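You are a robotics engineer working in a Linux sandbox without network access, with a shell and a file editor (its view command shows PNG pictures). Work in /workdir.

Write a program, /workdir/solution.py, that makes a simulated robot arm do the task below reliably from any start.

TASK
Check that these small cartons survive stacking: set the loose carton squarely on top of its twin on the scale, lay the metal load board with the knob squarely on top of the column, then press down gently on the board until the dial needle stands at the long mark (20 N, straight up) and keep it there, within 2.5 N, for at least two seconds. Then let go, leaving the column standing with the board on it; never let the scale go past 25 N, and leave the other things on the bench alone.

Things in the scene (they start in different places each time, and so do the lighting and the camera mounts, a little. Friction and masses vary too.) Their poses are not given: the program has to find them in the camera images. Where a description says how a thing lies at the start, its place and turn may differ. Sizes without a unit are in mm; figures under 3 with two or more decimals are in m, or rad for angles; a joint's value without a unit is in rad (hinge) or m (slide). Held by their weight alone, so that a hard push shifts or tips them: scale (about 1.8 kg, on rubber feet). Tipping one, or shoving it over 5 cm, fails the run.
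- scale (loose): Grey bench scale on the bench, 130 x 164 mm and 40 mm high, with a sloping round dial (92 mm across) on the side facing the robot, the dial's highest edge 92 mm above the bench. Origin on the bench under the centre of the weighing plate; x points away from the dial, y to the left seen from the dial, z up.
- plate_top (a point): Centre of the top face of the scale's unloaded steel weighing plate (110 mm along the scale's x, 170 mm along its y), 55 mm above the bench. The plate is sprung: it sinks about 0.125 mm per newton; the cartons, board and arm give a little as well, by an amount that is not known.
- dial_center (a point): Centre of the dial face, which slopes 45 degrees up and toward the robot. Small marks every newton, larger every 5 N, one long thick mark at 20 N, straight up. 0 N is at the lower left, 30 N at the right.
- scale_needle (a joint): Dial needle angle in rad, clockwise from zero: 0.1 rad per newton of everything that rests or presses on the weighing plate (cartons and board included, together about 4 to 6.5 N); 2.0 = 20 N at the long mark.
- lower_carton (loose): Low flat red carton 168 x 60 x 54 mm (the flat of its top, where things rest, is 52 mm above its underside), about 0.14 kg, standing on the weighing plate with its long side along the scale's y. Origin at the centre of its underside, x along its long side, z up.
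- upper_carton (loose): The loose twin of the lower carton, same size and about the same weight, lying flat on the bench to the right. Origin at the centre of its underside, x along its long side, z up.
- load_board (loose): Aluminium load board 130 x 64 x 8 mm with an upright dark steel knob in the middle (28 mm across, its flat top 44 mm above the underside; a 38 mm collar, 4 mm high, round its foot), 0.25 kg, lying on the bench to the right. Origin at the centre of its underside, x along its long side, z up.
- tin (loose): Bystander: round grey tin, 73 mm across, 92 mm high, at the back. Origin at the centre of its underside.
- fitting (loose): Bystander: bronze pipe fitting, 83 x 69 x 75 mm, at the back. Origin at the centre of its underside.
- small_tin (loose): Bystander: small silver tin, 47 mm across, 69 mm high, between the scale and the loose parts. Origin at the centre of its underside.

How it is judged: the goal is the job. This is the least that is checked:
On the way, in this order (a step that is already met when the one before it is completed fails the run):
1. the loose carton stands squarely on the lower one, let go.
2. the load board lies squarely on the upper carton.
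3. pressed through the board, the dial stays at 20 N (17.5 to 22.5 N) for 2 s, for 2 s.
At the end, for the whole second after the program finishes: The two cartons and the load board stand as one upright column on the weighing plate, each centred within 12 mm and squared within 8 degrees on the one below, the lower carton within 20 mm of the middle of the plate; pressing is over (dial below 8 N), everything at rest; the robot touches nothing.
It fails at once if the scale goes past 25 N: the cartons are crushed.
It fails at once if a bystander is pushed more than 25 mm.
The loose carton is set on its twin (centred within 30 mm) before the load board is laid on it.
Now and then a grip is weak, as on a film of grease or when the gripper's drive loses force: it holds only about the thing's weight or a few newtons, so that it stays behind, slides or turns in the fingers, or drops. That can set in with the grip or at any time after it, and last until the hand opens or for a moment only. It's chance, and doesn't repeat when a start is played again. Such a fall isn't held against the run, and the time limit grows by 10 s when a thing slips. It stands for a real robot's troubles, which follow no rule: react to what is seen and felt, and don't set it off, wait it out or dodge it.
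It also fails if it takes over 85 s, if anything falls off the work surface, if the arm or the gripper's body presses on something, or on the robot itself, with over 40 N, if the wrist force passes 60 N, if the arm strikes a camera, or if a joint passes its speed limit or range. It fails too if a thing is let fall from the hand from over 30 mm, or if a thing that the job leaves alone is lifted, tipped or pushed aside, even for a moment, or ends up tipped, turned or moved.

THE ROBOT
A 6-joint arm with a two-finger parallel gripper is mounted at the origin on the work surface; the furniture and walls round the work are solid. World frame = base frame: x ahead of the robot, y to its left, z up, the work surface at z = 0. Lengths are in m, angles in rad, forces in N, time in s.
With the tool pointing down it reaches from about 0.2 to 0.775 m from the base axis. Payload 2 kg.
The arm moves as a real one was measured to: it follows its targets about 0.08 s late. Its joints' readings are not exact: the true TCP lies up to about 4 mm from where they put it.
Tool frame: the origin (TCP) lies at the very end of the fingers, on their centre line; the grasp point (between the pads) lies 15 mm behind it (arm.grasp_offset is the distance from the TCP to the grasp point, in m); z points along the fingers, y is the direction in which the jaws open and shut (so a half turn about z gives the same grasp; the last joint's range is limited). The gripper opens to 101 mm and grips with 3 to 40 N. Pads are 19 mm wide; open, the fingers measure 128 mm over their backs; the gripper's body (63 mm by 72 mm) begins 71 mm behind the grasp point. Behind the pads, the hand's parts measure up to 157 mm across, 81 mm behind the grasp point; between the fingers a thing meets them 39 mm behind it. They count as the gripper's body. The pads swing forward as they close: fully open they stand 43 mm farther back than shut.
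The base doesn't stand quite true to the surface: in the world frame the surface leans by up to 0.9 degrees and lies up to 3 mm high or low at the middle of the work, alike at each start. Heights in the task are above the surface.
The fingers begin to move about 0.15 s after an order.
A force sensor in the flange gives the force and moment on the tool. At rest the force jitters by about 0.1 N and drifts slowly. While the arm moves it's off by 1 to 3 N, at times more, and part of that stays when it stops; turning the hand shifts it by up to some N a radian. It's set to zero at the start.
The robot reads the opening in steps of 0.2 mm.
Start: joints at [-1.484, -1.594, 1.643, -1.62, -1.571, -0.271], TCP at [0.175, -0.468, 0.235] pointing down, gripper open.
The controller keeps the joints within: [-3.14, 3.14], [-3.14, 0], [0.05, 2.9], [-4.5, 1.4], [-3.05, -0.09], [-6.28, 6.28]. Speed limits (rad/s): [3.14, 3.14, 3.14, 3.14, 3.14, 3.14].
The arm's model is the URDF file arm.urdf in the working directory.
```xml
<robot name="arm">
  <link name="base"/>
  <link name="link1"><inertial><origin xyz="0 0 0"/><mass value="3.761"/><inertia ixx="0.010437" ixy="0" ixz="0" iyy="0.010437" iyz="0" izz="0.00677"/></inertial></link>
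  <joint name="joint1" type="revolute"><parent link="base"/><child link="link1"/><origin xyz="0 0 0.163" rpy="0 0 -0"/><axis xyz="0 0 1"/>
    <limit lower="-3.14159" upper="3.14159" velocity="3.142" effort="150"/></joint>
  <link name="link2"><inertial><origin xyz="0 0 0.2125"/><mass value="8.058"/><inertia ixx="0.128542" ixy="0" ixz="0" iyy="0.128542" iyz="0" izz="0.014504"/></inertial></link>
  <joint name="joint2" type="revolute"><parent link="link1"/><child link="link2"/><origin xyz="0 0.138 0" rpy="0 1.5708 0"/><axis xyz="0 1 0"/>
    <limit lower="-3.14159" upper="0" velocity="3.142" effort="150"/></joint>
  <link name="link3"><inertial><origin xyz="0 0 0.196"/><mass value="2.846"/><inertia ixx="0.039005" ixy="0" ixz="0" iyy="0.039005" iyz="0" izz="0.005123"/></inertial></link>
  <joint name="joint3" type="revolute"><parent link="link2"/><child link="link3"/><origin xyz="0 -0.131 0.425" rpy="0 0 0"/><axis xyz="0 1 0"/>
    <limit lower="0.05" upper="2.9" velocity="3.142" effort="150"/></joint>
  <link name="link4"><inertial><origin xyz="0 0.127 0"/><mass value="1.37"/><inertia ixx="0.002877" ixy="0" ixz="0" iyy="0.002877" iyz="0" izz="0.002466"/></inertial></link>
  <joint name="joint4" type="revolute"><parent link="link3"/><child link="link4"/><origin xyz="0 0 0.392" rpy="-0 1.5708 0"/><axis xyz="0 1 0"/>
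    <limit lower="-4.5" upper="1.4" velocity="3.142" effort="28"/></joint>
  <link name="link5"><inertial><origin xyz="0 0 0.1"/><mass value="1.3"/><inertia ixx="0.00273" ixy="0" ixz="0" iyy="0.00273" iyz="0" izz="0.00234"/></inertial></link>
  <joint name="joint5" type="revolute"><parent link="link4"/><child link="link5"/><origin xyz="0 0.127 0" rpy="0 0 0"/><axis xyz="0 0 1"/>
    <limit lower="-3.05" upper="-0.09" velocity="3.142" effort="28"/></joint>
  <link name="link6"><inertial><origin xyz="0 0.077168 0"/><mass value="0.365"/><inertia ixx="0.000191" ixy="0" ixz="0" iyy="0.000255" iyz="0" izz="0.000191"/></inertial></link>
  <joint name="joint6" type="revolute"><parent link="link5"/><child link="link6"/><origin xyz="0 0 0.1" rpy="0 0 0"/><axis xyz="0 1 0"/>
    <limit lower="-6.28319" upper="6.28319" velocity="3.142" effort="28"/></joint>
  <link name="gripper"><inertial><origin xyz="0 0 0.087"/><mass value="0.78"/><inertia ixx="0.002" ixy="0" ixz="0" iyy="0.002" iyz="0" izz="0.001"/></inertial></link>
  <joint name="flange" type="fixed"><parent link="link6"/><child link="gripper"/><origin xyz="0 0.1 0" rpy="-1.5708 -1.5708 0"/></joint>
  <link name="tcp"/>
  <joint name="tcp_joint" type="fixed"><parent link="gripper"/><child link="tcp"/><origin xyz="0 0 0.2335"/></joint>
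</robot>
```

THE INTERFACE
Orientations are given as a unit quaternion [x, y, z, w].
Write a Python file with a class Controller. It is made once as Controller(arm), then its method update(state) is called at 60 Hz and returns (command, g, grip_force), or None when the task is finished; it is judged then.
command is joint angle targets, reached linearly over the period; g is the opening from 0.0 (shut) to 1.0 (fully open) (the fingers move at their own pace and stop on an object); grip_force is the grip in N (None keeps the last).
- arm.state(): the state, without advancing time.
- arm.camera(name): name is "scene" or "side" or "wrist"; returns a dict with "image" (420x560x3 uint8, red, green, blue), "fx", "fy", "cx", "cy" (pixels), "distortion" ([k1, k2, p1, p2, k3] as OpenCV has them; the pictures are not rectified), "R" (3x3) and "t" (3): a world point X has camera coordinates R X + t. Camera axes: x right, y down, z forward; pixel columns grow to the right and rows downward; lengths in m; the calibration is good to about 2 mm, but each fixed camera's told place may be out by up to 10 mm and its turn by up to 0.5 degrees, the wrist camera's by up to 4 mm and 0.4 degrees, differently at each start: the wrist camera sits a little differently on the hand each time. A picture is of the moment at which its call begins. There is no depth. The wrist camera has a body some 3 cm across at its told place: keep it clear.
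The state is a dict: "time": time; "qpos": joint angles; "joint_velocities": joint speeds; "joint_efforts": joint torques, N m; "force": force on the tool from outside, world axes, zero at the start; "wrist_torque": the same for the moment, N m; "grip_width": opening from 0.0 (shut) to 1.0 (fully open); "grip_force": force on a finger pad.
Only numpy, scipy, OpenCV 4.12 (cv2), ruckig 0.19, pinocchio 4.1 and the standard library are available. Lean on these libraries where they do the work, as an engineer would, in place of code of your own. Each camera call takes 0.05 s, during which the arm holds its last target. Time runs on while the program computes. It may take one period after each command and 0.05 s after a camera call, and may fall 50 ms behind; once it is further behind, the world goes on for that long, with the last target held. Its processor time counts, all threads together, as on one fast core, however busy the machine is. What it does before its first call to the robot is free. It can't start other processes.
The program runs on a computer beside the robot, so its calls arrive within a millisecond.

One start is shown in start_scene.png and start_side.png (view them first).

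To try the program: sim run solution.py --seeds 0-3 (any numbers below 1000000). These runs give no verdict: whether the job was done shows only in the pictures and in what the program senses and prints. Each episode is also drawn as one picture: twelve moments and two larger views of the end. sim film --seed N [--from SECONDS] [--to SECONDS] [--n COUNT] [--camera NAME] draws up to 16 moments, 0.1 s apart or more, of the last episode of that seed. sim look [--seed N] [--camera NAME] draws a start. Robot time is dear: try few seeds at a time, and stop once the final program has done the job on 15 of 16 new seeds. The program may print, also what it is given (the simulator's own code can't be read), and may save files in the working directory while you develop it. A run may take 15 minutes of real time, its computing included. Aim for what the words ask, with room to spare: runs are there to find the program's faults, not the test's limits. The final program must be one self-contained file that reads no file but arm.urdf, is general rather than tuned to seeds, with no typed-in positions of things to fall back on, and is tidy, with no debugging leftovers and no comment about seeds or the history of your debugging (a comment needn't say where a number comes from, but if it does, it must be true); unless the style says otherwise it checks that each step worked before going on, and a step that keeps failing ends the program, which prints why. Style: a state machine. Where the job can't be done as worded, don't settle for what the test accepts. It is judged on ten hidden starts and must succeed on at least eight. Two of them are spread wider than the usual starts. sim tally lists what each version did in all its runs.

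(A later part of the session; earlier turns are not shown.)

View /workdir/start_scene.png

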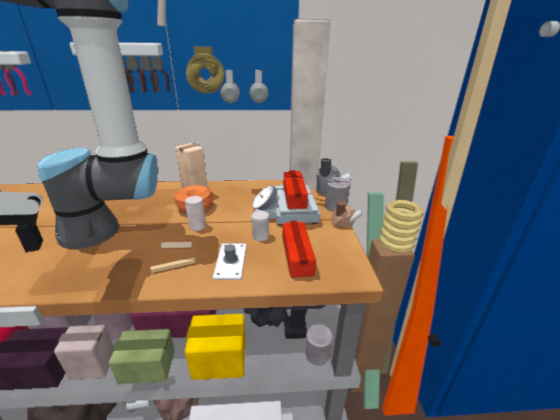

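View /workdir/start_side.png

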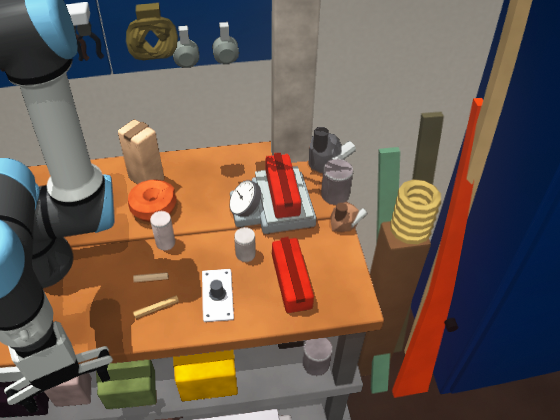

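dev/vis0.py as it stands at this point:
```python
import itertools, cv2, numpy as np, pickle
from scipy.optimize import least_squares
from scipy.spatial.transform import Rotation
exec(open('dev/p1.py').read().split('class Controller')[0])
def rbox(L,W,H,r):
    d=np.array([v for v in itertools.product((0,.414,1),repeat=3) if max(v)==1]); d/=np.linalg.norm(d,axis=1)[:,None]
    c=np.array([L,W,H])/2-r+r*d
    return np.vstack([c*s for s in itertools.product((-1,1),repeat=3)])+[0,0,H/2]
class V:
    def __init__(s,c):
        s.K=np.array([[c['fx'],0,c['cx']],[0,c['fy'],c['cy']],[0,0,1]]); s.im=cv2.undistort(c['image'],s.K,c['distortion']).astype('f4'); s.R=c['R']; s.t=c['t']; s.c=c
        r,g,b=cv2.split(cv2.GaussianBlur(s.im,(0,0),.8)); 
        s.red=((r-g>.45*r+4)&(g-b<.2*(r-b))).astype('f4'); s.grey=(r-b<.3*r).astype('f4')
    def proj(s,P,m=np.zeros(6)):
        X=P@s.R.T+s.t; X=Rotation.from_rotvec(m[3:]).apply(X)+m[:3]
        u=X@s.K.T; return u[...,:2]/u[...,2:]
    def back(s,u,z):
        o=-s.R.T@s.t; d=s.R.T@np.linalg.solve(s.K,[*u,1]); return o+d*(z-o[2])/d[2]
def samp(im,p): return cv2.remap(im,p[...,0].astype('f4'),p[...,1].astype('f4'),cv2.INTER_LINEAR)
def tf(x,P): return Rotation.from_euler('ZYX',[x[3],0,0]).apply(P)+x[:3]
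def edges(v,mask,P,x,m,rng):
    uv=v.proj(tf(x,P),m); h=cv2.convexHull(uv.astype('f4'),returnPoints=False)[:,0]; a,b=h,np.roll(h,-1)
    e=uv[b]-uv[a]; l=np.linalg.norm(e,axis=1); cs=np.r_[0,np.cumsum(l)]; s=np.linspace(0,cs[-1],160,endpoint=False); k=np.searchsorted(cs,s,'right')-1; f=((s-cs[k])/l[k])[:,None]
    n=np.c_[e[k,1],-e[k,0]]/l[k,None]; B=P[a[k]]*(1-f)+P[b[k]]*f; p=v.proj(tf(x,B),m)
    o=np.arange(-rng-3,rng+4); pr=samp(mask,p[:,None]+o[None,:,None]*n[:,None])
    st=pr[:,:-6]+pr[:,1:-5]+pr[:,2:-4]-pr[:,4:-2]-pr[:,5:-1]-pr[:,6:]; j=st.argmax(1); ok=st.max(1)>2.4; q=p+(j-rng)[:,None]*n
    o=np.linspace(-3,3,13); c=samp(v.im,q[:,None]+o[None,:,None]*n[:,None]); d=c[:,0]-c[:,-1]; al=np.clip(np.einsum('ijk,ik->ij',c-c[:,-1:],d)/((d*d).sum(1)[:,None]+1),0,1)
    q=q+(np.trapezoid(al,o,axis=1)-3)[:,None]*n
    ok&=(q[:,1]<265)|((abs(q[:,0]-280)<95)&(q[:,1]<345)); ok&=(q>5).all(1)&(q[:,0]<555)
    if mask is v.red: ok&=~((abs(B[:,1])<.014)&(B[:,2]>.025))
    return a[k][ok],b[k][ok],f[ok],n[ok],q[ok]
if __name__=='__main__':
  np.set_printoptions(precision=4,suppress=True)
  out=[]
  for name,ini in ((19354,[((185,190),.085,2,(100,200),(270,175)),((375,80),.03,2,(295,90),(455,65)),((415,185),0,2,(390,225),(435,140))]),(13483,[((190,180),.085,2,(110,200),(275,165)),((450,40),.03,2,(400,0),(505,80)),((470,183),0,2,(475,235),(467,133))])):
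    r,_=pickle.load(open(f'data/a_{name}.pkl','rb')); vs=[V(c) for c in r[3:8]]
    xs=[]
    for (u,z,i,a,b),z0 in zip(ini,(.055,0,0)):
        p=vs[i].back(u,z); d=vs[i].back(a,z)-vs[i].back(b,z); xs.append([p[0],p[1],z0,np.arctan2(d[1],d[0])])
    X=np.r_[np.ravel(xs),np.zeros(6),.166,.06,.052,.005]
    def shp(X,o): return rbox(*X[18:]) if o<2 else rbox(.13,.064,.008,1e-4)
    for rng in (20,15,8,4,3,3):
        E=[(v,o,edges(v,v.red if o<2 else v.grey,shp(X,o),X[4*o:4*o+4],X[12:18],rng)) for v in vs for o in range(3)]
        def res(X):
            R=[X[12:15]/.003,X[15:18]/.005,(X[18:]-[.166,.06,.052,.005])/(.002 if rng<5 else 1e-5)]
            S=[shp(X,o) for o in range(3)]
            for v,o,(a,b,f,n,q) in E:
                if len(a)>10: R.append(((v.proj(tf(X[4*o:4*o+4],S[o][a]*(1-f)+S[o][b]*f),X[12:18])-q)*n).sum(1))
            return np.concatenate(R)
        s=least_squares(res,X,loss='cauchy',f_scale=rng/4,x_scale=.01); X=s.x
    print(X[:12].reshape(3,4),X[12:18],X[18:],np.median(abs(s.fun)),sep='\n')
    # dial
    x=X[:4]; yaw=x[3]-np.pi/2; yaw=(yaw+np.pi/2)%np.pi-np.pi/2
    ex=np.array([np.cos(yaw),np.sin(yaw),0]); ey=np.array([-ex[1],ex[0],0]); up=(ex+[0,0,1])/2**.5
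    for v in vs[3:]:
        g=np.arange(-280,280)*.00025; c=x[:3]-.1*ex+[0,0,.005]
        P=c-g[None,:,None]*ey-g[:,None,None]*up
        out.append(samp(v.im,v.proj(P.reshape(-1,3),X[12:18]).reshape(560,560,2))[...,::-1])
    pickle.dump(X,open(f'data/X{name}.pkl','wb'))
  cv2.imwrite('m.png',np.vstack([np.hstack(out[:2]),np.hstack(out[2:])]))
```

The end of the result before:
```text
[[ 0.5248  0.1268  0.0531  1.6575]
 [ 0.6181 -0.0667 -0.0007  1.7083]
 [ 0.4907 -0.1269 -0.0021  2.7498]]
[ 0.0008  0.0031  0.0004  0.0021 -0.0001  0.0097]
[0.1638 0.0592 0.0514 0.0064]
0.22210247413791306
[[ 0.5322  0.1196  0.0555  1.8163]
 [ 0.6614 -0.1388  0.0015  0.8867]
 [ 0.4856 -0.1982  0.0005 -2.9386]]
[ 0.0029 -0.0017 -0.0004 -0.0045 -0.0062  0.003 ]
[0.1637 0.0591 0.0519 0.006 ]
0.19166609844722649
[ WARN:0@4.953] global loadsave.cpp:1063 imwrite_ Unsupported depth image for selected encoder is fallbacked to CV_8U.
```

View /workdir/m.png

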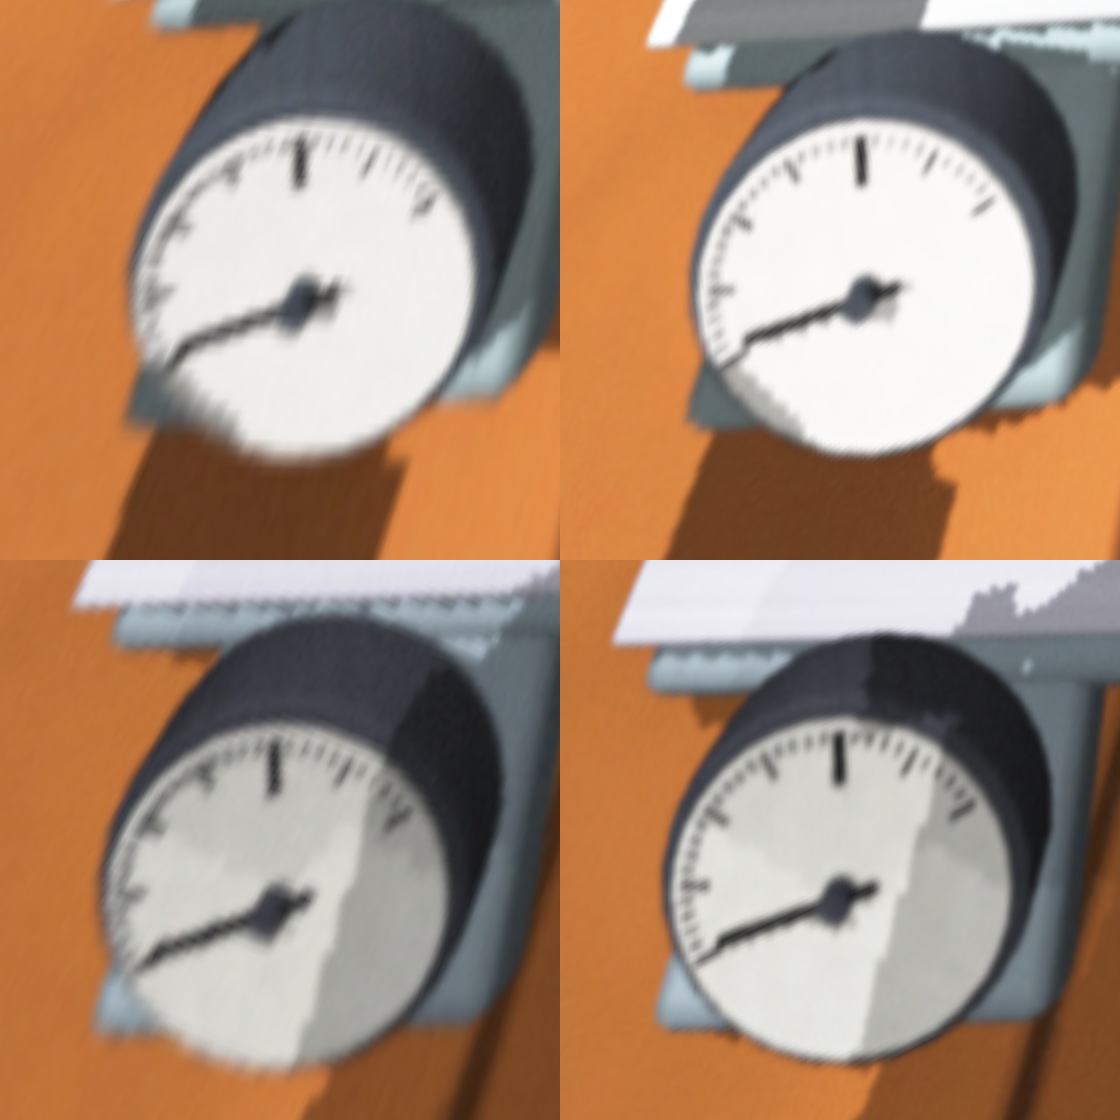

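```bash
cd /workdir; cat > solution.py <<'E'
"""Stack a carton and a load board on the scale, then load the column with 20 N.

The fixed cameras give rough places. The wrist camera measures every part
before it is gripped, while it is held and after it is put down, and it reads
the dial during the press. Controller, at the end, holds the state machine.

A pose is a pinocchio SE3, or the vector [x, y, z, yaw, pitch, roll]. The hand
frame lies at the TCP with z up the wrist, x toward the wrist camera and y
along the jaws' travel, so that an upright part and the hand share their z.
"""
import itertools
from collections import Counter
from dataclasses import dataclass
from enum import Enum, auto

import cv2
import numpy as np
import pinocchio as pin
from ruckig import (ControlInterface, InputParameter, OutputParameter, Result, Ruckig,
                    Synchronization)
from scipy.optimize import least_squares, minimize

cv2.setNumThreads(1)

PERIOD = 1 / 60
MAX_TRIES = 4               # failures of one kind before the program gives up

# Arm and gripper
REACH = (0.22, 0.79)
HOME_YAW = -np.pi / 2       # the hand's yaw stays within half a turn of this
FULL_OPENING = 0.101
FINGER_LINK = 0.055         # these two give the 43 mm swing of the pads
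FINGER_SHUT_ANGLE = 0.058
FINGER_THICKNESS = 0.0135
JAW_PLAY = 0.010            # gap between each pad and a part that is not gripped
FREE = (0.50, 1.3, 1.9, 4.5)        # m/s, m/s^2, rad/s, rad/s^2
LOADED = (0.30, 0.7, 1.5, 3.0)
NEAR = (0.10, 0.5, 0.6, 2.0)
CREEP = (0.008, 0.15, 0.2, 1.0)

# Handling
PLATE_HEIGHT = 0.055
LOOK_HEIGHT = 0.145         # TCP above the underside of a part that is measured
LIFT_CHECK = 0.020          # the grip is checked at this height
CARRY_CLEARANCE = 0.035
CREEP_RANGE = 0.006         # contact is expected within this of the measured height
TOUCH_FORCE = 3.5
BUMP_FORCE = 9.0
SQUARE_OFFSET = 0.006       # a part that lies worse than this is put down again
SQUARE_TURN = np.radians(4)
MAX_TILT = np.radians(45)

# Load test
TEST_LOAD = 20.0
LOAD_BAND = 1.5
HOLD_TIME = 3.0
PLATE_STIFFNESS = 8000.0    # N/m; the column in series can only be softer
NEEDLE_GAIN = 0.1           # rad/N
DIAL_VIEW_TURN = 0.85       # from the dial's side, to bring it well into the picture


# ---------------------------------------------------------------- geometry

def frame(x=0.0, y=0.0, z=0.0, yaw=0.0, pitch=0.0, roll=0.0):
    return pin.SE3(pin.rpy.rpyToMatrix(roll, pitch, yaw), np.array([x, y, z], float))


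def wrap(angle, period=2 * np.pi, centre=0.0):
    return (angle - centre + period / 2) % period - period / 2 + centre


def yaw_of(pose):
    return np.arctan2(pose.rotation[1, 0], pose.rotation[0, 0])


def tilt_of(pose):
    return np.arccos(np.clip(pose.rotation[2, 2], -1, 1))


def vector(pose):
    return np.r_[pose.translation, pin.rpy.matrixToRpy(pose.rotation)[::-1]]


def levelled(pose):
    return frame(*pose.translation, yaw_of(pose))


def raised(pose, height):
    return frame(z=height) * pose


def facing(pose, yaw):
    """The pose or its half turn, whichever points nearer to yaw."""
    return pose if abs(wrap(yaw_of(pose) - yaw)) <= np.pi / 2 else pose * frame(yaw=np.pi)


def transform(pose, points):
    return points @ pose.rotation.T + pose.translation


def corners(xs, ys, zs):
    return np.array(list(itertools.product(xs, ys, zs)), float)


def rounded_box(size, radius):
    """Surface points of a box with rounded edges, origin under its centre."""
    steps = (0, np.tan(np.pi / 8), 1)
    rays = corners(steps, steps, steps)
    rays = rays[rays.max(1) == 1]
    octant = np.array(size) / 2 - radius + radius * rays / np.linalg.norm(rays, axis=1)[:, None]
    points = np.vstack([octant * signs for signs in corners((-1, 1), (-1, 1), (-1, 1))])
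    return points + [0, 0, size[2] / 2]


def pad_setback(opening):
    """How far the fingertips stand behind the TCP at this opening."""
    sine = min(np.sin(FINGER_SHUT_ANGLE) + opening / 2 / FINGER_LINK, 1)
    return FINGER_LINK * (np.cos(FINGER_SHUT_ANGLE) - np.sqrt(1 - sine ** 2))


def hand_hulls(opening):
    """Convex pieces that enclose the gripper, in the hand frame."""
    tip, pad = pad_setback(opening), opening / 2
    hulls = [corners((-0.033, 0.033), (-0.040, 0.040), (0.084, 0.12))]
    for side in (-1, 1):
        inner, back, knuckle = side * pad, side * (pad + FINGER_THICKNESS), side * (pad + 0.030)
        joint = corners((-0.016, 0.016), (inner, knuckle), (tip + 0.040, tip + 0.055))
        hulls.append(np.vstack([joint, corners((-0.011, 0.011), (inner, back), (tip,))]))
        hulls.append(np.vstack([joint, corners((-0.02, 0.02), (0, side * 0.035), (0.082, 0.12))]))
    return hulls


@dataclass(eq=False)
class Part:
    name: str
    colour: str
    points: np.ndarray      # outline model in the part's frame
    height: float           # of the flat on which the next thing rests
    grip_width: float
    grip_force: float
    tip_height: float       # of the fingertips above the underside, when gripped
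    grip_yaw: float         # of the hand against the part
    grip_shifts: tuple      # places along the part where it may be gripped
    tape_width: float = 0.0


def carton(name):
    return Part(name, "red", rounded_box((0.164, 0.059, 0.052), 0.006), height=0.052,
                grip_width=0.060, grip_force=20.0, tip_height=0.021, grip_yaw=0.0,
                grip_shifts=(0, 0.01, -0.01, 0.02, -0.02, 0.03, -0.03), tape_width=0.028)


LOWER, UPPER = carton("lower carton"), carton("loose carton")
BOARD = Part("load board", "grey", corners((-0.065, 0.065), (-0.032, 0.032), (0, 0.008)),
             height=0.044, grip_width=0.028, grip_force=30.0, tip_height=0.019,
             grip_yaw=np.pi / 2, grip_shifts=(0,))
COLUMN = (LOWER, UPPER, BOARD)


# ------------------------------------------------------------------ vision

def sample(image, pixels):
    pixels = pixels.astype(np.float32)
    return cv2.remap(image, pixels[..., 0], pixels[..., 1], cv2.INTER_LINEAR)


def fill_hull(image, pixels, value):
    hull = cv2.convexHull(np.clip(np.round(pixels), -5000, 5000).astype(np.int32))
    cv2.fillConvexPoly(image, hull, value)


def disc(radius):
    return cv2.getStructuringElement(cv2.MORPH_ELLIPSE, (2 * radius + 1, 2 * radius + 1))


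class View:
    """One undistorted picture with its camera pose."""

    def __init__(self, shot, correction=np.zeros(3)):
        self.K = np.array([[shot["fx"], 0, shot["cx"]], [0, shot["fy"], shot["cy"]], [0, 0, 1]])
        self.image = cv2.undistort(shot["image"], self.K, np.asarray(shot["distortion"]))
        self.image = self.image.astype(np.float32)
        self.R = np.asarray(shot["R"])
        self.eye = -self.R.T @ np.asarray(shot["t"]) + correction
        self.clear = np.pad(np.ones(np.subtract(self.image.shape[:2], 8), np.float32), 4)

    def project(self, points):
        rays = (points - self.eye) @ (self.K @ self.R).T
        return rays[..., :2] / np.maximum(rays[..., 2:], 1e-3)

    def onto_level(self, points, z):
        """Where the lines of sight through the points meet the height z."""
        rays = points - self.eye
        return self.eye + rays * (z - self.eye[2]) / rays[..., 2:]

    def hide(self, points, margin=0):
        """Leave the outline of these world points out of all measurements."""
        hidden = np.zeros(self.clear.shape, np.uint8)
        fill_hull(hidden, self.project(points), 1)
        self.clear[cv2.dilate(hidden, np.ones((2 * margin + 1,) * 2)) > 0] = 0

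    def mask(self, colour):
        """Pixels of a colour, by ratios that shadows leave unchanged."""
        r, g, b = cv2.split(cv2.GaussianBlur(self.image, (0, 0), 0.8))
        red = (r - g > 0.35 * r + 3) & (g - b < 0.2 * (r - b))
        grey = r - b < 0.3 * r
        return {"red": red, "grey": grey, "not bench": red | grey}[colour].astype(np.float32)

    def plan(self, image, centre, radius, cell):
        """The image as seen from above on the level of centre; and each cell's place."""
        steps = np.arange(-round(radius / cell), round(radius / cell) + 1) * cell
        grid = np.stack([*np.meshgrid(steps, steps), np.zeros((len(steps),) * 2)], -1) + centre
        return sample(image, self.project(grid)), grid


def search(view, part, centre, radius, count=1):
    """The likeliest upright poses of a part whose underside is near centre, best first."""
    cell, half = 0.004, 32
    middle = np.add(centre, [0, 0, part.points[:, 2].mean()])
    evidence = (2 * view.mask(part.colour) - 1) * view.clear
    plan, grid = view.plan(evidence, middle, radius + half * cell, cell)
    yaws = np.arange(0, np.pi, np.pi / 24)
    scores = []
    for yaw in yaws:
        outline = view.onto_level(transform(frame(*centre, yaw), part.points), middle[2])
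        inside = np.zeros((2 * half + 1,) * 2, np.float32)
        fill_hull(inside, (outline - middle)[:, :2] / cell + half, 1)
        around = cv2.dilate(inside, disc(4)) - inside
        kernel = inside / inside.sum() - around / around.sum()
        scores.append(cv2.matchTemplate(plan, kernel / 2, cv2.TM_CCORR))
    grid = grid[half:-half, half:-half, :2]
    best, turn = np.max(scores, 0), np.argmax(scores, 0)
    distance = np.linalg.norm(grid, axis=-1)
    best[(distance < REACH[0]) | (distance > REACH[1])] = 0
    poses = []
    while len(poses) < count and best.max() > 0.35:
        at = np.unravel_index(best.argmax(), best.shape)
        poses.append(frame(*grid[at], centre[2], yaws[turn[at]]))
        best[np.linalg.norm(grid - grid[at], axis=-1) < 0.07] = 0
    return poses


def outline_samples(view, part, pose, count=140):
    """Points along a part's outline in the picture (part frame) and its outward normals."""
    pixels = view.project(transform(pose, part.points))
    start = cv2.convexHull(pixels.astype(np.float32), returnPoints=False)[:, 0]
    end = np.roll(start, -1)
    edges = pixels[end] - pixels[start]
    lengths = np.linalg.norm(edges, axis=1) + 1e-9
    along = np.r_[0, np.cumsum(lengths)]
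    places = np.linspace(0, along[-1], count, endpoint=False)
    k = np.searchsorted(along, places, "right") - 1
    share = ((places - along[k]) / lengths[k])[:, None]
    points = part.points[start[k]] * (1 - share) + part.points[end[k]] * share
    normals = np.c_[edges[k, 1], -edges[k, 0]] / lengths[k, None]
    off_tape = np.abs(points[:, 1]) >= part.tape_width / 2      # the tape stands proud
    return points[off_tape], normals[off_tape]


def find_edges(view, mask, pixels, normals, span):
    """The mask's edge within span pixels along each normal: place, found, visible."""
    def profile(image, origins, offsets):
        return sample(image, origins[:, None] + offsets[None, :, None] * normals[:, None])

    offsets = np.arange(-span, span + 1)
    inside = profile(mask, pixels, np.arange(-span - 3, span + 4))
    step = np.lib.stride_tricks.sliding_window_view(inside, 7, axis=1) @ [1, 1, 1, 0, -1, -1, -1]
    step *= profile(view.clear, pixels, offsets)
    edges = pixels + offsets[(step - 0.01 * np.abs(offsets)).argmax(1), None] * normals

    # The blend between the colours on either side places the edge within a pixel.
    offsets = np.linspace(-3, 3, 13)
    colours = profile(view.image, edges, offsets)
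    colours = colours - colours[:, -1:]
    blend = np.einsum("ijk,ik->ij", colours, colours[:, 0]) / ((colours[:, :1] ** 2).sum(2) + 1)
    edges = edges + (np.trapezoid(np.clip(blend, 0, 1), offsets, axis=1) - 3)[:, None] * normals
    return edges, step.max(1) > 2.2, profile(view.clear, pixels, offsets).min(1) > 0.5


def fit(view, part, guess, freedom):
    """Fit a part's outline to the picture; returns its pose and the share that matches.

    freedom is how far the pose may be expected to differ from the guess, in the part's frame.
    """
    mask, change = view.mask(part.colour), np.zeros(6)
    freedom = np.asarray(freedom)
    for span in (24, 14, 7, 3, 3):
        pose = guess * frame(*change)
        points, normals = outline_samples(view, part, pose)
        edges, found, visible = find_edges(view, mask, view.project(transform(pose, points)),
                                           normals, span)
        if found.sum() < 15:
            return guess, 0.0

        def misses(trial):
            pixels = view.project(transform(guess * frame(*trial), points[found]))
            return ((pixels - edges[found]) * normals[found]).sum(1)

        change = least_squares(lambda trial: np.r_[misses(trial), trial / freedom], change,
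                               loss="cauchy", f_scale=span / 4, x_scale=freedom, max_nfev=12).x
    return guess * frame(*change), np.sum(np.abs(misses(change)) < 1.2) / max(visible.sum(), 25)


def measure_resting(view, part, centre, radius):
    """Pose of a part that rests near centre, or None."""
    for guess in search(view, part, centre, radius):
        pose, match = fit(view, part, guess, (0.02, 0.02, 0.02, 0.2, 0.01, 0.01))
        if match > 0.6:
            return pose
    return None


def measure_held(view, part, guess):
    """Pose of a part between the fingers, where it can slide and swing, or None."""
    grip = frame(yaw=part.grip_yaw)
    freedom = np.abs(np.r_[grip.rotation @ [0.01, 0.002, 0.01], 0.02,
                           (grip.rotation @ [0.003, 0.1, 0])[1::-1]])
    pose, match = fit(view, part, guess, freedom)
    return pose if match > 0.5 else None


def roomiest_shift(view, part, pose):
    """The place along a part at which the open fingers stay clear of its neighbours."""
    cell, enough = 0.002, 0.012
    plan, grid = view.plan(view.mask("not bench") * view.clear, pose.translation, 0.13, cell)
    plan = cv2.morphologyEx((plan > 0.5).astype(np.uint8), cv2.MORPH_OPEN, disc(3))
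    things = transform(pose.inverse(), grid[plan > 0])
    back = part.grip_width / 2 + JAW_PLAY + FINGER_THICKNESS
    things = things[np.abs(things[:, 1]) > back - FINGER_THICKNESS / 2]

    def merit(shift):
        gaps = np.maximum(np.abs(things[:, :2] - [shift, 0]) - [0.011, back], 0)
        return np.linalg.norm(gaps, axis=1).min(initial=enough) - 0.2 * abs(shift)

    return max(part.grip_shifts, key=merit)


class Dial:
    """Finds the dial's face by its marks and reads the needle."""

    CELL = 0.0008
    OFFSET = (-0.102, 0, 0.060 - PLATE_HEIGHT)      # from the middle of the plate, roughly
    NEEDLE_HEIGHT = 0.0018

    def __init__(self, plate):
        self.pose = plate * frame(*self.OFFSET)     # x and y as the scale's
        _, x, y = np.moveaxis(self._grid(60), -1, 0)
        across, up = -x, y * np.sqrt(2)
        radius, angle = np.hypot(across, up), np.arctan2(across, up)
        face = np.where(radius < 0.0425, 1.0, 0.3)
        for newton in range(31):
            inner, width = (0.026, 0.003) if newton == TEST_LOAD else (
                (0.0315, 0.0014) if newton % 5 == 0 else (0.0355, 0.0006))
            gap = np.abs(angle - (newton - TEST_LOAD) * NEEDLE_GAIN) * radius
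            cover = np.clip((width / 2 - gap) / self.CELL + 0.5, 0, 1)
            face -= 0.8 * cover * (radius > inner) * (radius < 0.0385)
        self.template = self._detail(cv2.GaussianBlur(face.astype(np.float32), (0, 0), 1) * 200)
        self.ring = ((radius > 0.022) & (radius < 0.045)).astype(np.float32)

    @staticmethod
    def _face_points(across, up, out=0.0):
        return np.stack([(up - out) / np.sqrt(2), -across, (up + out) / np.sqrt(2)], -1)

    def _grid(self, half):
        steps = np.arange(-half, half + 1) * self.CELL
        return self._face_points(*np.meshgrid(steps, steps))

    @staticmethod
    def _detail(brightness):
        level = np.log(brightness + 15)
        return level - cv2.GaussianBlur(level, (0, 0), 4)

    def _match(self, view, pose, grid):
        face = sample(view.image[..., 2], view.project(transform(pose, grid)))
        return self._detail(face)

    def locate(self, view):
        """Fit the face's pose to the picture; True if its marks were recognised."""
        wide, narrow = self._grid(100), self._grid(60)
        scores = cv2.matchTemplate(self._match(view, self.pose, wide), self.template,
                                   cv2.TM_CCOEFF_NORMED, mask=self.ring)
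        row, column = np.unravel_index(np.nanargmax(scores), scores.shape)
        centre = view.onto_level(self.pose.act(wide[row + 60, column + 60]),
                                 self.pose.translation[2])
        start = frame(*centre, yaw_of(self.pose))
        ring, unit = self.ring > 0, np.array([0.002, 0.002, 0.002, 0.04])

        def mismatch(change):
            face = self._match(view, start * frame(*change * unit), narrow)
            return -np.corrcoef(face[ring], self.template[ring])[0, 1]

        best = minimize(mismatch, np.zeros(4), method="Nelder-Mead", options={
            "initial_simplex": np.vstack([np.zeros(4), np.eye(4)]), "xatol": 0.05,
            "fatol": 0.001, "maxfev": 160})
        if not -best.fun > 0.45:
            return False
        self.pose = start * frame(*best.x * unit)
        return True

    def read(self, view):
        """The load in N, or None if no needle stands out."""
        loads = np.arange(-4, 34, 0.1)
        angles = (loads - TEST_LOAD) * NEEDLE_GAIN
        radii = np.linspace(0.011, 0.025, 15)[:, None]

        def brightness(aside):
            points = self._face_points(radii * np.sin(angles) + aside * np.cos(angles),
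                                       radii * np.cos(angles) - aside * np.sin(angles),
                                       self.NEEDLE_HEIGHT)
            return sample(view.image[..., 1], view.project(transform(self.pose, points))) + 10

        # A needle is darker than both its flanks; the edge of a shadow is not.
        ink = 1 - brightness(0) / np.minimum(brightness(-0.0035), brightness(0.0035))
        ink = ink.mean(0)
        if ink.max() < 0.2:
            return None
        peak = np.abs(loads - loads[ink.argmax()]) < 1.5
        return np.average(loads, weights=np.maximum(ink - ink.max() / 2, 0) * peak)


# ------------------------------------------------------------------ motion

class Robot:
    """Straight-line hand motion, the gripper and the cameras.

    The methods that take time are generators, and yield once per control period.
    """

    FLIP = frame(roll=np.pi)        # between the TCP frame and the hand frame

    def __init__(self, arm):
        self.arm = arm
        self.model = pin.buildModelFromUrdf("arm.urdf")
        self.data = self.model.createData()
        self.tcp = self.model.getFrameId("tcp")
        self.state = arm.state()
        self.q = np.array(self.state["qpos"])
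        self.opening, self.grip_force = FULL_OPENING, 20.0
        self.camera_error = np.zeros(3)     # true less told place, in the hand frame
        self.forces = [np.array(self.state["force"])]
        self.otg, self.path, self.step = Ruckig(6, PERIOD), InputParameter(6), OutputParameter(6)
        self.path.current_position = self._vector(self.hand())
        self.path.synchronization = Synchronization.Phase

    def sense(self, state):
        self.state = state
        self.forces = self.forces[-11:] + [np.array(state["force"])]

    def command(self):
        return self.q, self.opening / FULL_OPENING, self.grip_force

    def force(self, periods=3):
        return np.mean(self.forces[-periods:], axis=0)

    def width(self):
        return self.state["grip_width"] * FULL_OPENING

    def hand(self, q=None):
        pin.framesForwardKinematics(self.model, self.data,
                                    np.array(self.state["qpos"] if q is None else q))
        return self.data.oMf[self.tcp] * self.FLIP

    def target(self):
        return frame(*self.path.current_position)

    def reaches(self, pose):
        q = self.q
        for goal in np.linspace(self.path.current_position, self._vector(pose), 8):
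            q = self._solve(frame(*goal), q)
            if q is None:
                return False
        return True

    @staticmethod
    def _vector(pose):
        goal = vector(pose)
        goal[3] = wrap(goal[3], centre=HOME_YAW)
        return goal

    def _solve(self, pose, q):
        """Joint angles near q for a hand pose, or None if it is out of reach."""
        for _ in range(20):
            error = pin.log6((self.hand(q) * self.FLIP).actInv(pose * self.FLIP)).vector
            if np.linalg.norm(error) < 1e-7:
                within = (q > self.model.lowerPositionLimit + 0.1) & (
                    q < self.model.upperPositionLimit - 0.1)
                return q if within.all() else None
            jacobian = pin.computeFrameJacobian(self.model, self.data, q, self.tcp)
            q = q + np.linalg.lstsq(jacobian, error, rcond=None)[0]
        return None

    def _advance(self):
        """Take one period's step along the path; True while there is more to go."""
        result = self.otg.update(self.path, self.step)
        self.step.pass_to_input(self.path)
        q = self._solve(self.target(), self.q)
        if q is None or np.any(np.abs(q - self.q) > 0.95 * self.model.velocityLimit * PERIOD):
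            raise GiveUp("the arm cannot follow its path")
        self.q = q
        return result == Result.Working

    def move(self, pose, limits=FREE, until=lambda: False):
        """Go straight to a hand pose; brakes and returns True if until() comes true."""
        speed, acceleration, turn_speed, turn_acceleration = limits
        self.path.control_interface = ControlInterface.Position
        self.path.target_position = self._vector(pose)
        self.path.max_velocity = [speed] * 3 + [turn_speed] * 3
        self.path.max_acceleration = [acceleration] * 3 + [turn_acceleration] * 3
        self.path.max_jerk = [8 * limit for limit in self.path.max_acceleration]
        interrupted, moving = False, True
        while moving:
            if not interrupted and until():
                interrupted = True
                self.path.control_interface = ControlInterface.Velocity
                self.path.max_acceleration = [2.0] * 3 + [6.0] * 3
                self.path.max_jerk = [60.0] * 6
            moving = self._advance()
            yield
        return interrupted

    def lower(self, pose, limits, force):
        """Move until the hand is pushed up by this force; True if it was."""
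        rest = self.force(12)[2]
        return (yield from self.move(pose, limits, lambda: self.force()[2] - rest > force))

    def wait(self, seconds):
        end = self.state["time"] + seconds
        while self.state["time"] < end:
            yield

    def jaws(self, opening):
        """Set the opening and wait until the fingers have come to rest."""
        self.opening = opening
        yield from self.wait(0.2)
        for _ in range(20):
            before = self.width()
            yield from self.wait(0.08)
            if abs(self.width() - before) < 0.0005:
                break

    def wrist_view(self):
        """A wrist picture with the gripper left out, and the hand's pose in it."""
        self.state = self.arm.state()
        hand = self.hand()
        view = View(self.arm.camera("wrist"), hand.rotation @ self.camera_error)
        for hull in hand_hulls(self.width()):
            view.hide(transform(hand, hull), margin=10)
        return view, hand

    def fixed_view(self, name):
        return View(self.arm.camera(name))


# ----------------------------------------------------------- state machine

class GiveUp(Exception):
    """The job cannot be finished; the message says why."""


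class State(Enum):
    FIND_SCALE = auto()
    CALIBRATE = auto()
    FIND_PART = auto()
    GRIP = auto()
    LIFT = auto()
    CARRY = auto()
    SET_DOWN = auto()
    LET_GO = auto()
    INSPECT = auto()
    TOUCH_KNOB = auto()
    PRESS = auto()
    UNLOAD = auto()
    DONE = auto()


class Controller:
    """Each state is a generator method of the same name that returns the next state."""

    def __init__(self, arm):
        self.robot = Robot(arm)
        self.failures = Counter()
        self.plate = None       # where the lower carton first stood, turned as the scale
        self.stacked = []       # measured poses of the parts that stand squarely in the column
        self.found = None       # where the part in work was last seen at rest
        self.held = None        # its pose in the hand frame
        self.dial = None
        self.force_offset = None    # dial reading less wrist force, before the press
        self.tested = False
        self._enter(State.FIND_SCALE)

    def update(self, state):
        self.robot.sense(state)
        while self.state is not State.DONE:
            try:
                next(self.activity)
                return self.robot.command()
            except StopIteration as finished:
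                self._enter(finished.value)
            except GiveUp as reason:
                self._report(f"giving up in {self.state.name}: {reason}")
                self.state = State.DONE
        return None

    def _enter(self, state):
        self.state = state
        self._report(state.name)
        if state is not State.DONE:
            self.activity = getattr(self, state.name.lower())()

    def _report(self, text):
        print(f"{self.robot.state['time']:5.1f} s  {text}")

    def _failed(self, reason):
        self._report(reason)
        self.failures[reason] += 1
        if self.failures[reason] >= MAX_TRIES:
            raise GiveUp(f"{reason}, {MAX_TRIES} times")

    @property
    def part(self):
        """The lowest part that is not yet in its place."""
        return COLUMN[len(self.stacked)]

    def _seat(self, level):
        """Where the part of this level of the column belongs."""
        if level == 0:
            return self.plate * frame(yaw=-np.pi / 2)
        return raised(self.stacked[level - 1], COLUMN[level - 1].height)

    def _dropped(self):
        return self.robot.width() < self.part.grip_width - 0.012

    # Looking

    def _look_from(self, hand):
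        if not self.robot.reaches(hand):
            return None
        yield from self.robot.move(hand)
        yield from self.robot.wait(0.2)
        return self.robot.wrist_view()[0]

    @staticmethod
    def _viewpoint(part, pose):
        return facing(raised(levelled(pose), LOOK_HEIGHT) * frame(yaw=part.grip_yaw), HOME_YAW)

    def _measure(self, part, guess):
        """Measure a part from right above it; returns its pose, or None, and the view."""
        for _ in range(3):
            view = yield from self._look_from(self._viewpoint(part, guess))
            pose = view and measure_resting(view, part, guess.translation, 0.07)
            if pose is None:
                break
            offset, turn = misfit(pose, guess)
            guess = pose
            if offset < 0.015 and turn < 0.25:
                break
        return pose, view

    def _sightings(self, part, height):
        """Rough poses at which the fixed cameras may see a part that is not in the column."""
        for camera in ("side", "scene"):
            view = self.robot.fixed_view(camera)
            for known, pose in zip(COLUMN, self.stacked):
                view.hide(transform(pose, known.points))
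            ahead = [np.mean(REACH), 0, height]
            rough = search(view, part, ahead, 0.4, count=3)
            yield [pose for guess in rough for pose in search(view, part, guess.translation, 0.03)]

    def _measure_held(self):
        """The part's pose in the hand frame, or None if it is not seen there."""
        view, hand = self.robot.wrist_view()
        pose = None if self._dropped() else measure_held(view, self.part, hand * self.held)
        return None if pose is None else hand.actInv(pose)

    # States

    def find_scale(self):
        """Find the lower carton: the one on the left, standing at the plate's height."""
        for sightings in self._sightings(LOWER, PLATE_HEIGHT):
            for guess in sorted(sightings, key=lambda pose: -pose.translation[1]):
                pose, _ = yield from self._measure(LOWER, guess)
                if pose is not None and abs(pose.translation[2] - PLATE_HEIGHT) < 0.02:
                    self.found = pose
                    return State.CALIBRATE
        self._failed("no carton seen on the scale")
        return State.FIND_SCALE

    def calibrate(self):
        """Measure the lower carton again after a quarter turn: this shows the camera's offset."""
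        first, hand = self.found, self.robot.hand()
        view = yield from self._look_from(self.robot.target() * frame(yaw=-np.pi / 2))
        second = view and measure_resting(view, LOWER, first.translation, 0.03)
        if second is not None:
            turn = (hand.rotation - self.robot.hand().rotation)[:2, :2]
            error = np.r_[np.linalg.solve(turn, (second.translation - first.translation)[:2]), 0]
            if np.linalg.norm(error) < 0.012:
                self.robot.camera_error += error
                lower = frame(*(hand.rotation @ error)) * levelled(first)
                self.plate = facing(lower * frame(yaw=np.pi / 2), 0.0)
                self.stacked = [lower]
                return State.FIND_PART
        self._failed("two looks at the lower carton disagree")
        return State.FIND_SCALE

    def find_part(self):
        """Find the next part on the bench."""
        part = self.part
        for sightings in self._sightings(part, 0.0):
            for guess in sightings:
                pose, _ = yield from self._measure(part, guess)
                if pose is not None and all(misfit(pose, other)[0] > 0.03 for other in self.stacked):
                    self.found = pose
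                    return State.GRIP
        self._failed(f"{part.name} not found")
        return State.INSPECT

    def grip(self):
        """Come down on the part that the hand is looking at and close the jaws."""
        robot, part = self.robot, self.part
        pose = self.found if tilt_of(self.found) > np.radians(4) else levelled(self.found)
        shift = 0.0
        if len(part.grip_shifts) > 1 and pose.translation[2] < PLATE_HEIGHT / 2:
            shift = roomiest_shift(robot.wrist_view()[0], part, pose)
        depth = part.tip_height - pad_setback(part.grip_width)
        hand = facing(pose * frame(shift, 0, depth, part.grip_yaw), yaw_of(robot.target()))
        robot.opening, robot.grip_force = part.grip_width + 2 * JAW_PLAY, part.grip_force
        yield from robot.move(hand * frame(z=0.075))
        yield from robot.jaws(robot.opening)
        if (yield from robot.lower(hand, NEAR, BUMP_FORCE)):
            self._failed(f"the fingers bumped into something at the {part.name}")
            return State.LET_GO
        yield from robot.jaws(0.0)
        self.held = hand.actInv(pose)
        held = self._measure_held()
        if held is None or abs(robot.width() - part.grip_width) > 0.005:
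            self._failed(f"no grip on the {part.name}")
            return State.LET_GO
        self.held = held
        return State.LIFT

    def lift(self):
        """Lift a little and see that the part has come along; if not, put it back."""
        robot, start = self.robot, self.robot.target()
        yield from robot.move(raised(start, LIFT_CHECK), NEAR, self._dropped)
        yield from robot.wait(0.1)
        held = self._measure_held()
        if held is not None and not slipped(held, self.held):
            self.held = held
            return State.CARRY
        self._failed(f"the {self.part.name} slipped when lifted")
        if not self._dropped():
            yield from robot.lower(start, (0.02,) + CREEP[1:], TOUCH_FORCE)
        return State.LET_GO

    def carry(self):
        """Take the part over everything on the bench to just above its seat."""
        robot = self.robot
        seat = self._seat(len(self.stacked))
        hover = self._placing_hand(raised(seat, CARRY_CLEARANCE))
        rise = max(hover.translation[2] - robot.target().translation[2], 0)
        for waypoint in (raised(robot.target(), rise), hover):
            if (yield from robot.move(waypoint, LOADED, self._dropped)):
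                self._failed(f"the {self.part.name} was dropped")
                return State.LET_GO
        yield from robot.wait(0.1)
        return State.SET_DOWN

    def _placing_hand(self, seat):
        """The hand pose that brings the held part squarely to a seat."""
        hands = [seat * frame(yaw=turn) * self.held.inverse() for turn in (0, np.pi)]
        now = wrap(yaw_of(self.robot.target()), centre=HOME_YAW)
        return min(hands, key=lambda hand: abs(wrap(yaw_of(hand), centre=HOME_YAW) - now))

    def set_down(self):
        """Measure the part in the hand once more and lower it until it touches."""
        robot, part = self.robot, self.part
        held = self._measure_held()
        if held is not None and slipped(held, self.held):
            self._report(f"the {part.name} has moved in the fingers")
            self.held = held
        hand = self._placing_hand(self._seat(len(self.stacked)))
        touched = yield from robot.lower(raised(hand, CREEP_RANGE), (0.04,) + NEAR[1:], BUMP_FORCE)
        if not touched and not self._dropped():
            yield from robot.wait(0.15)
            yield from robot.lower(raised(hand, -CREEP_RANGE), CREEP, TOUCH_FORCE)
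        return State.LET_GO

    def let_go(self):
        """Open the jaws and back out upward."""
        robot = self.robot
        yield from robot.jaws(self.part.grip_width + 2 * JAW_PLAY)
        yield from robot.move(robot.target() * frame(z=0.07), LOADED)
        robot.opening = FULL_OPENING
        height = self._seat(len(self.stacked)).translation[2] + LOOK_HEIGHT
        clear = levelled(robot.target())
        yield from robot.move(raised(clear, max(height - clear.translation[2], 0)))
        return State.INSPECT

    def inspect(self):
        """See what is on top of the column, and go on from there."""
        top = min(len(self.stacked), len(COLUMN) - 1)
        for level in range(top, -1, -1):
            part, seat = COLUMN[level], self._seat(level)
            pose, _ = yield from self._measure(part, seat)
            del self.stacked[level:]
            if pose is None or abs(pose.translation[2] - seat.translation[2]) > 0.02:
                continue
            offset, turn = misfit(pose, seat)
            self._report(f"{part.name}: {offset * 1000:.1f} mm and "
                         f"{np.degrees(turn):.1f} degrees off its seat")
            if offset > SQUARE_OFFSET or turn > SQUARE_TURN:
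                self._failed(f"the {part.name} does not lie squarely")
                self.found = pose
                return State.GRIP
            self.stacked.append(levelled(pose))
            if len(self.stacked) < len(COLUMN):
                return State.FIND_PART
            return State.DONE if self.tested else State.TOUCH_KNOB
        raise GiveUp("the lower carton is no longer on the scale")

    def touch_knob(self):
        """Find the dial, then bring the shut fingertips down on the knob's flat top."""
        robot = self.robot
        knob = frame(*self._seat(len(COLUMN)).translation,
                     yaw_of(self.plate) - np.pi + DIAL_VIEW_TURN)
        robot.opening, robot.grip_force = 0.0, 20.0
        yield from robot.move(raised(knob, 0.03))
        yield from robot.jaws(0.0)
        yield from robot.lower(raised(knob, 0.010), NEAR, BUMP_FORCE)
        yield from robot.wait(0.3)
        view, self.dial = robot.wrist_view()[0], Dial(self.plate)
        load = self.dial.read(view) if self.dial.locate(view) else None
        if load is None or not 2.5 < load < 8:
            self._failed("the dial does not show the column's weight")
            return State.UNLOAD
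        self._report(f"the column weighs {load:.1f} N")
        self.force_offset = load - robot.force(12)[2]
        if not (yield from robot.lower(raised(knob, -0.010), CREEP, TOUCH_FORCE)):
            self._failed("the knob was not felt")
            return State.UNLOAD
        return State.PRESS

    def press(self):
        """Step down by the dial until it shows the test load, and keep it there."""
        robot = self.robot
        deadline, steady = robot.state["time"] + 15, []
        while robot.state["time"] < deadline:
            yield from robot.wait(0.12)
            felt = robot.force()[2] + self.force_offset
            load = self.dial.read(robot.wrist_view()[0])
            if load is None or felt - load > 4.5:
                self._failed("the dial and the force sensor disagree")
                return State.UNLOAD
            error = TEST_LOAD - load
            steady = steady + [(robot.state["time"], load)] if abs(error) < LOAD_BAND else []
            if steady and steady[-1][0] - steady[0][0] >= HOLD_TIME:
                times, loads = zip(*steady)
                self._report(f"held {min(loads):.1f} to {max(loads):.1f} N "
                             f"for {times[-1] - times[0]:.1f} s")
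                self.tested = True
                return State.UNLOAD
            if abs(error) > 0.25:
                step = np.clip(0.7 * error / PLATE_STIFFNESS, -0.0006, 0.0006)
                yield from robot.move(raised(robot.target(), -step), CREEP)
        self._failed("the load did not settle")
        return State.UNLOAD

    def unload(self):
        """Ease off the knob and rise clear of it."""
        robot = self.robot
        yield from robot.move(raised(robot.target(), 0.006), CREEP)
        yield from robot.move(raised(robot.target(), 0.04), NEAR)
        yield from robot.jaws(FULL_OPENING)
        return State.INSPECT


def misfit(pose, seat):
    """Level distance and turn (up to half turns) between two poses."""
    return (np.linalg.norm((pose.translation - seat.translation)[:2]),
            abs(wrap(yaw_of(pose) - yaw_of(seat), np.pi)))


def slipped(now, before):
    change = before.actInv(now)
    return (np.linalg.norm(change.translation) > 0.004
            or np.linalg.norm(pin.log3(change.rotation)) > np.radians(4))
E
cat > dev/off.py <<'E'
import sys,pickle,time; sys.path.insert(0,'.')
from solution import *
np.set_printoptions(precision=4,suppress=True)
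class A:
    def state(s): return dict(time=0,qpos=s.c['q'],grip_width=s.c['w'],force=np.zeros(3))
    def camera(s,n): return s.c
ims=[]
for n in (19354,13483):
    r,_=pickle.load(open(f'data/a_{n}.pkl','rb')); X=pickle.load(open(f'data/X{n}.pkl','rb'))[:12].reshape(3,4); print(X)
    a=A(); a.c=r[0]; R=Robot(a)
    for c in r[:2]:
        v=View(c)
        for p,z in ((LOWER,.055),(UPPER,0),(BOARD,0)):
            t=time.process_time(); g=search(v,p,[.5,0,z],.4,3); print(c['name'],p.name,round(time.process_time()-t,2),[vector(search(v,p,x.translation,.03)[0])[:4] for x in g])
    for c in r[3:12]:
        a.c=c; v,h=R.wrist_view(); im=v.image.copy(); im[...,1]+=60*(1-v.clear); ims.append(im[...,::-1].clip(0,255).astype('u1'))
        for p,x in zip(COLUMN,X):
            t=time.process_time(); m=measure_resting(v,p,x[:3]+[.01,.01,0],.07)
            if m is not None and c is r[5]: print(p.name,vector(m),round(time.process_time()-t,2))
        if c['p'][3]<-1 and c['p'][1]>0:
            d=Dial(facing(frame(*X[0])*frame(yaw=np.pi/2),0)); p0=d.pose; t=time.process_time(); ok=d.locate(v); print('dial',ok,vector(p0.actInv(d.pose)),d.read(v),round(time.process_time()-t,2))
cv2.imwrite('m.png',np.vstack([np.hstack([ims[i] for i in k]) for k in ((4,5,6),(7,8,15))]))
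E
python dev/off.py
```

View /workdir/m.png

```text
[[ 0.5248  0.1268  0.0531  1.6575]
 [ 0.6181 -0.0667 -0.0007  1.7083]
 [ 0.4907 -0.1269 -0.0021  2.7498]]
scene lower carton 0.06 [array([0.524 , 0.128 , 0.055 , 1.5708]), array([ 0.596 , -0.148 ,  0.055 ,  1.5708]), array([0.524 , 0.084 , 0.055 , 1.5708])]
scene loose carton 0.05 [array([ 0.612 , -0.064 ,  0.    ,  1.7017]), array([0.528 , 0.256 , 0.    , 1.7017]), array([0.528 , 0.264 , 0.    , 1.7017])]
scene load board 0.04 [array([ 0.488 , -0.124 ,  0.    ,  2.7489]), array([0.26  , 0.132 , 0.    , 1.8326]), array([0.28  , 0.068 , 0.    , 1.8326])]
side lower carton 0.04 [array([0.532 , 0.136 , 0.055 , 1.7017]), array([ 0.616 , -0.1   ,  0.055 ,  1.7017]), array([0.528 , 0.176 , 0.055 , 1.7017])]
side loose carton 0.05 [array([ 0.628 , -0.056 ,  0.    ,  1.7017]), array([0.54  , 0.188 , 0.    , 1.7017]), array([0.536 , 0.224 , 0.    , 1.7017])]
side load board 0.05 [array([ 0.5   , -0.12  ,  0.    ,  2.7489]), array([0.292 , 0.06  , 0.    , 1.5708]), array([0.46  , 0.196 , 0.    , 0.7854])]
lower carton [0.5232 0.1258 0.0518 1.6488 0.0008 0.0004] 0.04
loose carton [ 0.614  -0.0687 -0.      1.6979 -0.0001  0.021 ] 0.04
load board [ 0.4862 -0.1294 -0.0038  2.7382 -0.0018 -0.0854] 0.04
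dial True [-0.0013  0.     -0.0065  0.0383 -0.      0.    ] 1.1694363128165937 0.12
dial True [ 0.002  -0.0001 -0.0078  0.0372 -0.      0.    ] 1.1891018775412157 0.1
dial True [ 0.002  -0.0001 -0.0079  0.0373 -0.      0.    ] 1.1882595520183072 0.1
dial True [ 0.002  -0.0002 -0.0076  0.0363 -0.      0.    ] 1.1828328017026137 0.1
dial True [ 0.002  -0.0001 -0.0078  0.0378 -0.      0.    ] 1.1961874914994228 0.1
dial True [ 0.002  -0.0001 -0.0079  0.0371 -0.      0.    ] 1.1825003956144176 0.18
[[ 0.5322  0.1196  0.0555  1.8163]
 [ 0.6614 -0.1388  0.0015  0.8867]
 [ 0.4856 -0.1982  0.0005 -2.9386]]
scene lower carton 0.08 [array([0.536 , 0.132 , 0.055 , 1.8326]), array([ 0.648 , -0.196 ,  0.055 ,  1.0472]), array([0.544 , 0.084 , 0.055 , 1.8326])]
scene loose carton 0.07 [array([0.54  , 0.228 , 0.    , 1.8326]), array([ 0.668 , -0.128 ,  0.    ,  0.9163]), array([0.536 , 0.26  , 0.    , 1.8326])]
scene load board 0.07 [array([ 0.488 , -0.192 ,  0.    ,  0.2618]), array([0.264 , 0.128 , 0.    , 1.7017]), array([0.276 , 0.072 , 0.    , 1.8326])]
side lower carton 0.09 [array([0.544 , 0.128 , 0.055 , 1.8326]), array([ 0.656 , -0.172 ,  0.055 ,  0.9163]), array([0.536 , 0.16  , 0.055 , 1.8326])]
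side loose carton 0.08 [array([0.552 , 0.18  , 0.    , 1.8326]), array([ 0.672 , -0.132 ,  0.    ,  0.9163]), array([0.544 , 0.216 , 0.    , 1.8326])]
side load board 0.07 [array([ 0.496 , -0.192 ,  0.    ,  0.1309]), array([0.464 , 0.176 , 0.    , 0.9163]), array([0.292 , 0.056 , 0.    , 1.5708])]
lower carton [ 0.5328  0.1191  0.0558  1.8117 -0.0011 -0.0068] 0.04
loose carton [ 0.6606 -0.1385  0.0023  0.8802  0.0004 -0.0017] 0.04
load board [ 0.4794 -0.207  -0.0139  0.1838  0.0325  0.0633] 0.04
dial True [-0.0081  0.0016 -0.01    0.019  -0.      0.    ] 0.8187707166402144 0.11
dial True [-0.0068  0.0019 -0.0112  0.014  -0.      0.    ] 0.835764385098252 0.09
dial True [-0.0068  0.0018 -0.0111  0.0145 -0.      0.    ] 0.8386218587302229 0.11
dial True [-0.0068  0.0019 -0.0114  0.0147 -0.      0.    ] 0.8338069744598057 0.1
dial True [-0.0068  0.0018 -0.0112  0.0145 -0.      0.    ] 0.8340345535193727 0.09
dial True [-0.0068  0.0019 -0.0113  0.0147 -0.      0.    ] 0.8333321009097482 0.09
```

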